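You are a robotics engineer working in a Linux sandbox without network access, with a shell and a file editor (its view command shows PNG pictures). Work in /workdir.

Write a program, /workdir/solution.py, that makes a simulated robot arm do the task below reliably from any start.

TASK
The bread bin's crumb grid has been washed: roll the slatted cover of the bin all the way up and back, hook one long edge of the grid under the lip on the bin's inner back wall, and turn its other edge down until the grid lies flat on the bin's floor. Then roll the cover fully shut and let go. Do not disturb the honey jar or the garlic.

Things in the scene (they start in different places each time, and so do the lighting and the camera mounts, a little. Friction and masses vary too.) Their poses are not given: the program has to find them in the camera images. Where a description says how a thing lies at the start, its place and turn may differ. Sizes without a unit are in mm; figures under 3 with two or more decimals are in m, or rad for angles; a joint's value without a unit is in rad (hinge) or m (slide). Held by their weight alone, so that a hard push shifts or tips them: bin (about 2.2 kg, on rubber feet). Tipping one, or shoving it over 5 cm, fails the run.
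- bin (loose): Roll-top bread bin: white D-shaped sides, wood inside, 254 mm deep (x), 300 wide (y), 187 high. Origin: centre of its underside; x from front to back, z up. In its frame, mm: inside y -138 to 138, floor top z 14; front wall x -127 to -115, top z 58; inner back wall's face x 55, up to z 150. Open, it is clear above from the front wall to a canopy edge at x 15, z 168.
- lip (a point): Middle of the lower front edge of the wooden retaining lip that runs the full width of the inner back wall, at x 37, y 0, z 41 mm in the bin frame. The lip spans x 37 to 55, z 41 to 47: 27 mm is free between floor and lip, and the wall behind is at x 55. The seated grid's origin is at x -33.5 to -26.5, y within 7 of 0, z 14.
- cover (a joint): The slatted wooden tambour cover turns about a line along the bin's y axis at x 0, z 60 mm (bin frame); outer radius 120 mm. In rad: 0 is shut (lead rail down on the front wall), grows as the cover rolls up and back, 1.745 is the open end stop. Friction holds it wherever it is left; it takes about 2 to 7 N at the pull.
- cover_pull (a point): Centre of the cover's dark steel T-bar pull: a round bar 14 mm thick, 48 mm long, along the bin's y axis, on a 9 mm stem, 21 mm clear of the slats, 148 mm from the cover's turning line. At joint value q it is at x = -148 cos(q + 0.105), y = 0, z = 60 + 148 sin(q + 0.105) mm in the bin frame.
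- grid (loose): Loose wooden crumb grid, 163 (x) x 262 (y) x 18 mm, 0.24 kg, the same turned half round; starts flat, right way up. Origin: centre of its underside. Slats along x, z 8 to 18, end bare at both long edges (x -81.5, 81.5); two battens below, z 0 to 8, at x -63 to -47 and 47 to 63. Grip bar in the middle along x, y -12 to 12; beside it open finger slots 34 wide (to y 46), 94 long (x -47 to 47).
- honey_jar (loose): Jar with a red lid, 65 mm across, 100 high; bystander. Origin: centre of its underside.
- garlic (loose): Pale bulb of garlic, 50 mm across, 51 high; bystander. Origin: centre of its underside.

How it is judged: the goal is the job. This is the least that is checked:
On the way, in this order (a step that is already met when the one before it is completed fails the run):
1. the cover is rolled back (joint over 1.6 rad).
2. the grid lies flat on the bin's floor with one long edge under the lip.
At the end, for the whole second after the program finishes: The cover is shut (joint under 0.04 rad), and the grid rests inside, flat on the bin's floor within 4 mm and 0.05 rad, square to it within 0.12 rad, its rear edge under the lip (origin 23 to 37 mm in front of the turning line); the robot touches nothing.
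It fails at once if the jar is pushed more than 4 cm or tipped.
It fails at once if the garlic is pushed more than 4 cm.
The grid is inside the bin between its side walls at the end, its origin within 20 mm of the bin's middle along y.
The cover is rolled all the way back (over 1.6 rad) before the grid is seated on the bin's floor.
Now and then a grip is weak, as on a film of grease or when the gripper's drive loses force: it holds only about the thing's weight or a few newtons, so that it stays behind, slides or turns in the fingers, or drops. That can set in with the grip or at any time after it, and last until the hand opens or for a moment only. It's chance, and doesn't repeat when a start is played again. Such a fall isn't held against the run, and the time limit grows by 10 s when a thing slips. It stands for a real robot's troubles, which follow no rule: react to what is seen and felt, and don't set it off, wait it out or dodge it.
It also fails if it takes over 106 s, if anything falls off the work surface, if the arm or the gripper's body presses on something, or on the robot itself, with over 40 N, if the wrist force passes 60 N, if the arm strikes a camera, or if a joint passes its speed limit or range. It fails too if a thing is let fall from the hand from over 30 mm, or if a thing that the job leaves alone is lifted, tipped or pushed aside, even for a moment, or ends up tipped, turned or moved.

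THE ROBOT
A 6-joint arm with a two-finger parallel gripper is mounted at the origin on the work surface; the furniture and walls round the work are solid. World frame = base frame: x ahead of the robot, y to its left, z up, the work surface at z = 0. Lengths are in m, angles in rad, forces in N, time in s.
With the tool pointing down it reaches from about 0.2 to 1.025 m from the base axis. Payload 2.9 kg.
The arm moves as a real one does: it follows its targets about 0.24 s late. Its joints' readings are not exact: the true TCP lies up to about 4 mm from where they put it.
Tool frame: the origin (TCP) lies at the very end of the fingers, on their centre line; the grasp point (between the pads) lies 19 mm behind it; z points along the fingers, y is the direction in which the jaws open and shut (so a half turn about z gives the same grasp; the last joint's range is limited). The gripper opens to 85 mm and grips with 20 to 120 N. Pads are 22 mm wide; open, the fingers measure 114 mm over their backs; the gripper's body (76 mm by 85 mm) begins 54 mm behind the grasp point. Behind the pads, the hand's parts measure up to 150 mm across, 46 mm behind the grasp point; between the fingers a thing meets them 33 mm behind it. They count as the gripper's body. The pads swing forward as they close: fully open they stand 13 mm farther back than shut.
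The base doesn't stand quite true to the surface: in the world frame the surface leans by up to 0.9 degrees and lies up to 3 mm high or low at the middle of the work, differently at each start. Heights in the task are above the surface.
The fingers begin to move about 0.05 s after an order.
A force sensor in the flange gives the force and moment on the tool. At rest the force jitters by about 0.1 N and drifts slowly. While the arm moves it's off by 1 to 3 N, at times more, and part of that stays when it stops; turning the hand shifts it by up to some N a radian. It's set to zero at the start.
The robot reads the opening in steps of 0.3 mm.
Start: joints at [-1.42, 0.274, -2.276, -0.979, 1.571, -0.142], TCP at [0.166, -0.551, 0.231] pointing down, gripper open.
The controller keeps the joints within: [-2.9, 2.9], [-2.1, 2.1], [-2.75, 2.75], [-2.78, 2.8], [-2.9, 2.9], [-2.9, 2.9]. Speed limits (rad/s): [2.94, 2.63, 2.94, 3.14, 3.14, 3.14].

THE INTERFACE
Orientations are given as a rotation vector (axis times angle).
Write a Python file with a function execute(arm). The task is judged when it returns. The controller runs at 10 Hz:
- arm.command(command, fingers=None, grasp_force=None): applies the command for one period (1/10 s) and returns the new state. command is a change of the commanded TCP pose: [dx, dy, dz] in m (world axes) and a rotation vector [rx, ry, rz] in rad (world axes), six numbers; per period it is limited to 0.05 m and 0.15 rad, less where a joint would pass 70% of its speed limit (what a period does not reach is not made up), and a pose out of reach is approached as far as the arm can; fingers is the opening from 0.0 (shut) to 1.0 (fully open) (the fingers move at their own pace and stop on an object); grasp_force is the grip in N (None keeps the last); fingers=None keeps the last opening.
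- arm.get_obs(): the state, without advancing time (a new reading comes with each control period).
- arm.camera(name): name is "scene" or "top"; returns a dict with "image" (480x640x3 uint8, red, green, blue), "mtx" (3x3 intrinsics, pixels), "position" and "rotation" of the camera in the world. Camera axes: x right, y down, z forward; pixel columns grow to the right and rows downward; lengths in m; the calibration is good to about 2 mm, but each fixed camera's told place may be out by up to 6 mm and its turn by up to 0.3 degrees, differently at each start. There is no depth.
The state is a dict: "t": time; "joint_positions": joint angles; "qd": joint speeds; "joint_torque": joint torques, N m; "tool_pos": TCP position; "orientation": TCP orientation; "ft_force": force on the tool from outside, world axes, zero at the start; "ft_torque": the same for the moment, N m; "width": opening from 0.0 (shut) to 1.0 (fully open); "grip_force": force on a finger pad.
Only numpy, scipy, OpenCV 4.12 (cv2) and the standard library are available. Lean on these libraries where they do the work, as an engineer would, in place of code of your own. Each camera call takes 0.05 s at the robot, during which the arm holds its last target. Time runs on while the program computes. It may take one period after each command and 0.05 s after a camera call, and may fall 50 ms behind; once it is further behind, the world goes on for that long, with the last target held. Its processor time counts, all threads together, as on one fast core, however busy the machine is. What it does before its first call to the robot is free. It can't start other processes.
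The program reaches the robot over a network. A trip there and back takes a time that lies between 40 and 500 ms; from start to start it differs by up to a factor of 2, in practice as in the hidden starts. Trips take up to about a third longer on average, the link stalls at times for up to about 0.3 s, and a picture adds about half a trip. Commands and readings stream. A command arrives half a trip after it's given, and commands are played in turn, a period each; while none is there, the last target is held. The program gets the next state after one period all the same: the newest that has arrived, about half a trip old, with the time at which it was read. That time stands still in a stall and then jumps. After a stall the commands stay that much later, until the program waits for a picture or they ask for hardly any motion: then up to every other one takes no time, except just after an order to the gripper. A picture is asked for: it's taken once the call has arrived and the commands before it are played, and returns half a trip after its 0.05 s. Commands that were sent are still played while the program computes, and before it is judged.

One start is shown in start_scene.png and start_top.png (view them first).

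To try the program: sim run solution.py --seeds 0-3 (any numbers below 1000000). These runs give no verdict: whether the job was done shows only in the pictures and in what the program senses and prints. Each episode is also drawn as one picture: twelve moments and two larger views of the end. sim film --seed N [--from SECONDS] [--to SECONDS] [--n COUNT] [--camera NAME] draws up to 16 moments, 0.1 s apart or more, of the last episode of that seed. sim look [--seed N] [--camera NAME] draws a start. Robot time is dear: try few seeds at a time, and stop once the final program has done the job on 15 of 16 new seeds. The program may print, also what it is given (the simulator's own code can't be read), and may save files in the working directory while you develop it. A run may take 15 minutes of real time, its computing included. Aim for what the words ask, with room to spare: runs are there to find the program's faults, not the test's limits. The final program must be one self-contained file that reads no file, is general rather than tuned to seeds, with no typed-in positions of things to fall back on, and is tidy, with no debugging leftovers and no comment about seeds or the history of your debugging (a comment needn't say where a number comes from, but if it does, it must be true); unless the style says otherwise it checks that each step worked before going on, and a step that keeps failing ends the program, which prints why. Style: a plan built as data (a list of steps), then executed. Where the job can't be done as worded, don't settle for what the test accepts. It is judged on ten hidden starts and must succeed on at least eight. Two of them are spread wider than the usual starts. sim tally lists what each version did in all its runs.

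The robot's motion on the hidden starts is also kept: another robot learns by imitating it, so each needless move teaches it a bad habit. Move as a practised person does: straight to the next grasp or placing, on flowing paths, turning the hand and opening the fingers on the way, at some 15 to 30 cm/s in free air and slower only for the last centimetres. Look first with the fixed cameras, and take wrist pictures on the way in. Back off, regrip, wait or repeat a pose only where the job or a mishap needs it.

View /workdir/start_scene.png

View /workdir/start_top.png

```bash
cd /workdir; ls -la; sim --help; sim run --help; sim look --help; sim film --help; nproc; python3 -c "import cv2,scipy;print(cv2.__version__,scipy.__version__)"; pip list 2>/dev/null
```

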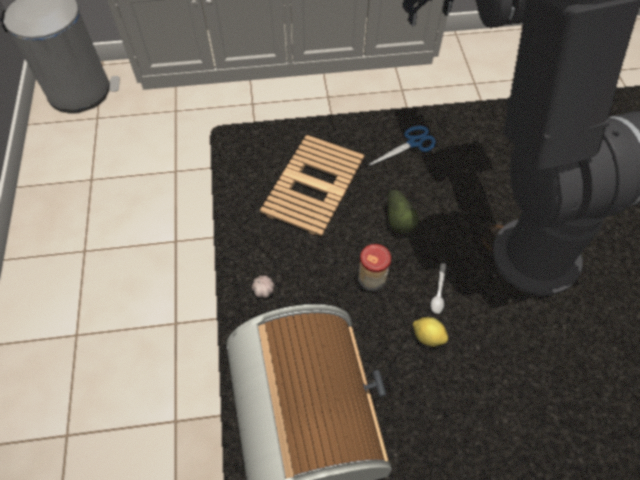

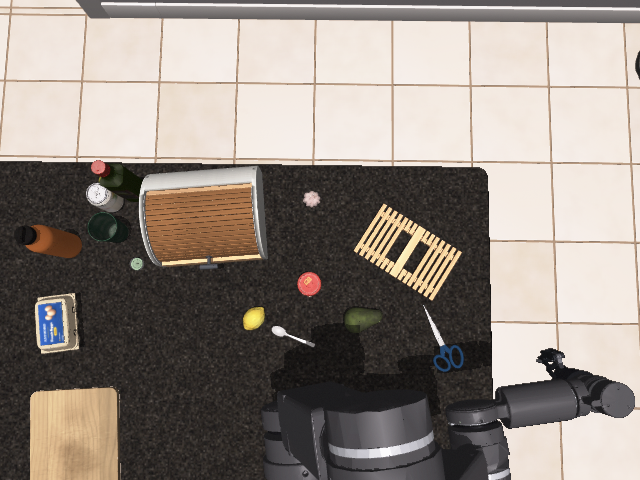

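```text
total 856
drwxr-xr-x  3 agent agent   4096 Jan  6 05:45 .
drwxr-xr-x 23 root  root    4096 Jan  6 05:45 ..
drwxr-xr-x  2 agent agent   4096 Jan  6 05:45 pics
-rw-r--r--  1 agent agent 465077 Jan  1  1970 start_scene.png
-rw-r--r--  1 agent agent 394781 Jan  1  1970 start_top.png
usage: sim [-h] {run,look,film,tally} ...

positional arguments:
  {run,look,film,tally}

options:
  -h, --help            show this help message and exit
usage: sim run [-h] [--seeds SEEDS] [--film] program

positional arguments:
  program

options:
  -h, --help     show this help message and exit
  --seeds SEEDS
  --film
usage: sim look [-h] [--seed SEED] [--camera CAMERA]

options:
  -h, --help       show this help message and exit
  --seed SEED
  --camera CAMERA
usage: sim film [-h] [--seed SEED] [--from START] [--to STOP] [--n N]
                [--camera CAMERA]

options:
  -h, --help       show this help message and exit
  --seed SEED
  --from START
  --to STOP
  --n N
  --camera CAMERA
4
4.12.0 1.16.1
```

```bash
cd /workdir; time sim look --seed 1; sim look --seed 2 --camera top; ls -la pics; sim tally
```

```text
picture: /workdir/pics/look_1.png
picture: /workdir/pics/look_2.png
total 856
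drwxr-xr-x 2 agent agent   4096 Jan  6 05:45 .
drwxr-xr-x 3 agent agent   4096 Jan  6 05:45 ..
-rw-r--r-- 1 agent agent 460731 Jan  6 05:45 look_1.png
-rw-r--r-- 1 agent agent 404054 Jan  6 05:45 look_2.png
no runs yet

real	0m3.940s
user	0m0.022s
sys	0m0.004s
```

```bash
cd /workdir; mkdir -p data; cat > probe.py <<'E'
import numpy as np, pickle, time, os
def execute(arm):
    o=arm.get_obs()
    d={'obs':o}
    for n in ('top','scene'):
        d[n]=arm.camera(n)
    d['obs2']=arm.get_obs()
    tag='%d'%(abs(d['top']['position'][0]*1e7))
    pickle.dump(d,open('/workdir/data/p_%s.pkl'%tag,'wb'))
    np.set_printoptions(precision=4,suppress=True)
    print(tag,o,d['obs2']['t'])
    for n in ('top','scene'): print(n,d[n]['mtx'],d[n]['position'],d[n]['rotation'])
E
time sim run probe.py --seeds 0-3; ls data pics
```

View /workdir/pics/look_1.png

View /workdir/pics/look_2.png

```text
seed 0: ran (1.78 s)
  peaks (forces smoothed over 0.04 s; joint_speed as a share of its limit): {'wrist_N': 0.02, 'joint_speed': 0.0}
  printed:
    3223771 {'t': 0.0, 'joint_positions': array([-1.4203,  0.2743, -2.2762, -0.9785,  1.5708, -0.1423]), 'qd': array([ 0.001 , -0.0006, -0.0022, -0.0001, -0.0016, -0.    ]), 'joint_torque': array([ -0.134 , -49.5056,  20.2034,  -6.3898,  -0.0052,   0.0142]), 'tool_pos': array([ 0.1659, -0.5501,  0.2308]), 'orientation': array([-2.5211,  1.8731,  0.0013]), 'ft_force': array([0., 0., 0.]), 'ft_torque': array([-0.    , -0.0007,  0.0004]), 'grip_force': 0.0, 'width': 0.9999765807962527} 0.425
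    top [[502.8799   0.     317.5332]
     [  0.     502.8799 252.5452]
     [  0.       0.       1.    ]] [ 0.3224 -0.0278  1.4085] [-2.1538  2.149  -0.1326]
    scene [[564.2154   0.     320.7444]
     [  0.     564.2154 246.5621]
     [  0.       0.       1.    ]] [0.5987 0.5738 1.1248] [-0.3495 -2.9462  0.8432]
seed 1: ran (1.81 s)
  peaks (forces smoothed over 0.04 s; joint_speed as a share of its limit): {'wrist_N': 0.03, 'joint_speed': 0.0}
  printed:
    3392015 {'t': 0.0, 'joint_positions': array([-1.4203,  0.2743, -2.2762, -0.9785,  1.5708, -0.1423]), 'qd': array([-0.0004,  0.0005, -0.0017,  0.0006,  0.0024,  0.0013]), 'joint_torque': array([  0.527 , -49.9949,  20.0643,  -8.5955,   0.047 ,   0.0331]), 'tool_pos': array([ 0.1659, -0.5501,  0.2308]), 'orientation': array([-2.521 ,  1.8731,  0.0014]), 'ft_force': array([0., 0., 0.]), 'ft_torque': array([0.0077, 0.0051, 0.0029]), 'grip_force': 0.0, 'width': 0.9999765807962527} 0.4417
    top [[502.8799   0.     317.5332]
     [  0.     502.8799 252.5452]
     [  0.       0.       1.    ]] [ 0.3392 -0.0256  1.4029] [-2.1563  2.1974 -0.1083]
    scene [[564.2154   0.     320.7444]
     [  0.     564.2154 246.5621]
     [  0.       0.       1.    ]] [0.6285 0.6025 1.1173] [-0.2551 -2.9568  0.8368]
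seed 2: ran (1.87 s)
  peaks (forces smoothed over 0.04 s; joint_speed as a share of its limit): {'wrist_N': 0.02, 'joint_speed': 0.0}
  printed:
    3042865 {'t': 0.0, 'joint_positions': array([-1.4203,  0.2743, -2.2762, -0.9785,  1.5708, -0.1423]), 'qd': array([-0.0007, -0.0009,  0.0014,  0.0008,  0.0014, -0.0016]), 'joint_torque': array([ -0.2874, -49.4876,  20.2363,  -6.3923,  -0.005 ,  -0.0257]), 'tool_pos': array([ 0.1659, -0.5501,  0.2308]), 'orientation': array([-2.521 ,  1.8731,  0.0014]), 'ft_force': array([0., 0., 0.]), 'ft_torque': array([-0.0001,  0.0011,  0.0008]), 'grip_force': 0.0, 'width': 0.9999765807962527} 0.4917
    top [[502.8799   0.     317.5332]
     [  0.     502.8799 252.5452]
     [  0.       0.       1.    ]] [ 0.3043 -0.0492  1.4289] [-2.1151  2.1802 -0.1221]
    scene [[564.2154   0.     320.7444]
     [  0.     564.2154 246.5621]
     [  0.       0.       1.    ]] [0.5908 0.5711 1.1317] [-0.269  -2.9658  0.8258]
seed 3: ran (1.79 s)
  peaks (forces smoothed over 0.04 s; joint_speed as a share of its limit): {'wrist_N': 0.02, 'joint_speed': 0.0}
  printed:
    3021266 {'t': 0.0, 'joint_positions': array([-1.4203,  0.2743, -2.2762, -0.9785,  1.5708, -0.1423]), 'qd': array([-0.001 ,  0.0011,  0.0004,  0.0015, -0.0004, -0.0011]), 'joint_torque': array([ -0.6422, -50.0157,  20.0577,  -6.3439,   0.001 ,  -0.0052]), 'tool_pos': array([ 0.1659, -0.5501,  0.2308]), 'orientation': array([-2.521 ,  1.8731,  0.0013]), 'ft_force': array([0., 0., 0.]), 'ft_torque': array([-0.006 ,  0.0009,  0.0046]), 'grip_force': 0.0, 'width': 0.9999765807962527} 0.425
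    top [[502.8799   0.     317.5332]
     [  0.     502.8799 252.5452]
     [  0.       0.       1.    ]] [ 0.3021 -0.0408  1.4201] [-2.138   2.1657 -0.1291]
    scene [[564.2154   0.     320.7444]
     [  0.     564.2154 246.5621]
     [  0.       0.       1.    ]] [0.5865 0.5897 1.1319] [-0.2759 -2.9688  0.8332]
4 run
data:
p_3021266.pkl
p_3042865.pkl
p_3223771.pkl
p_3392015.pkl

pics:
look_1.png
look_2.png

real	0m5.012s
user	0m0.029s
sys	0m0.011s
```

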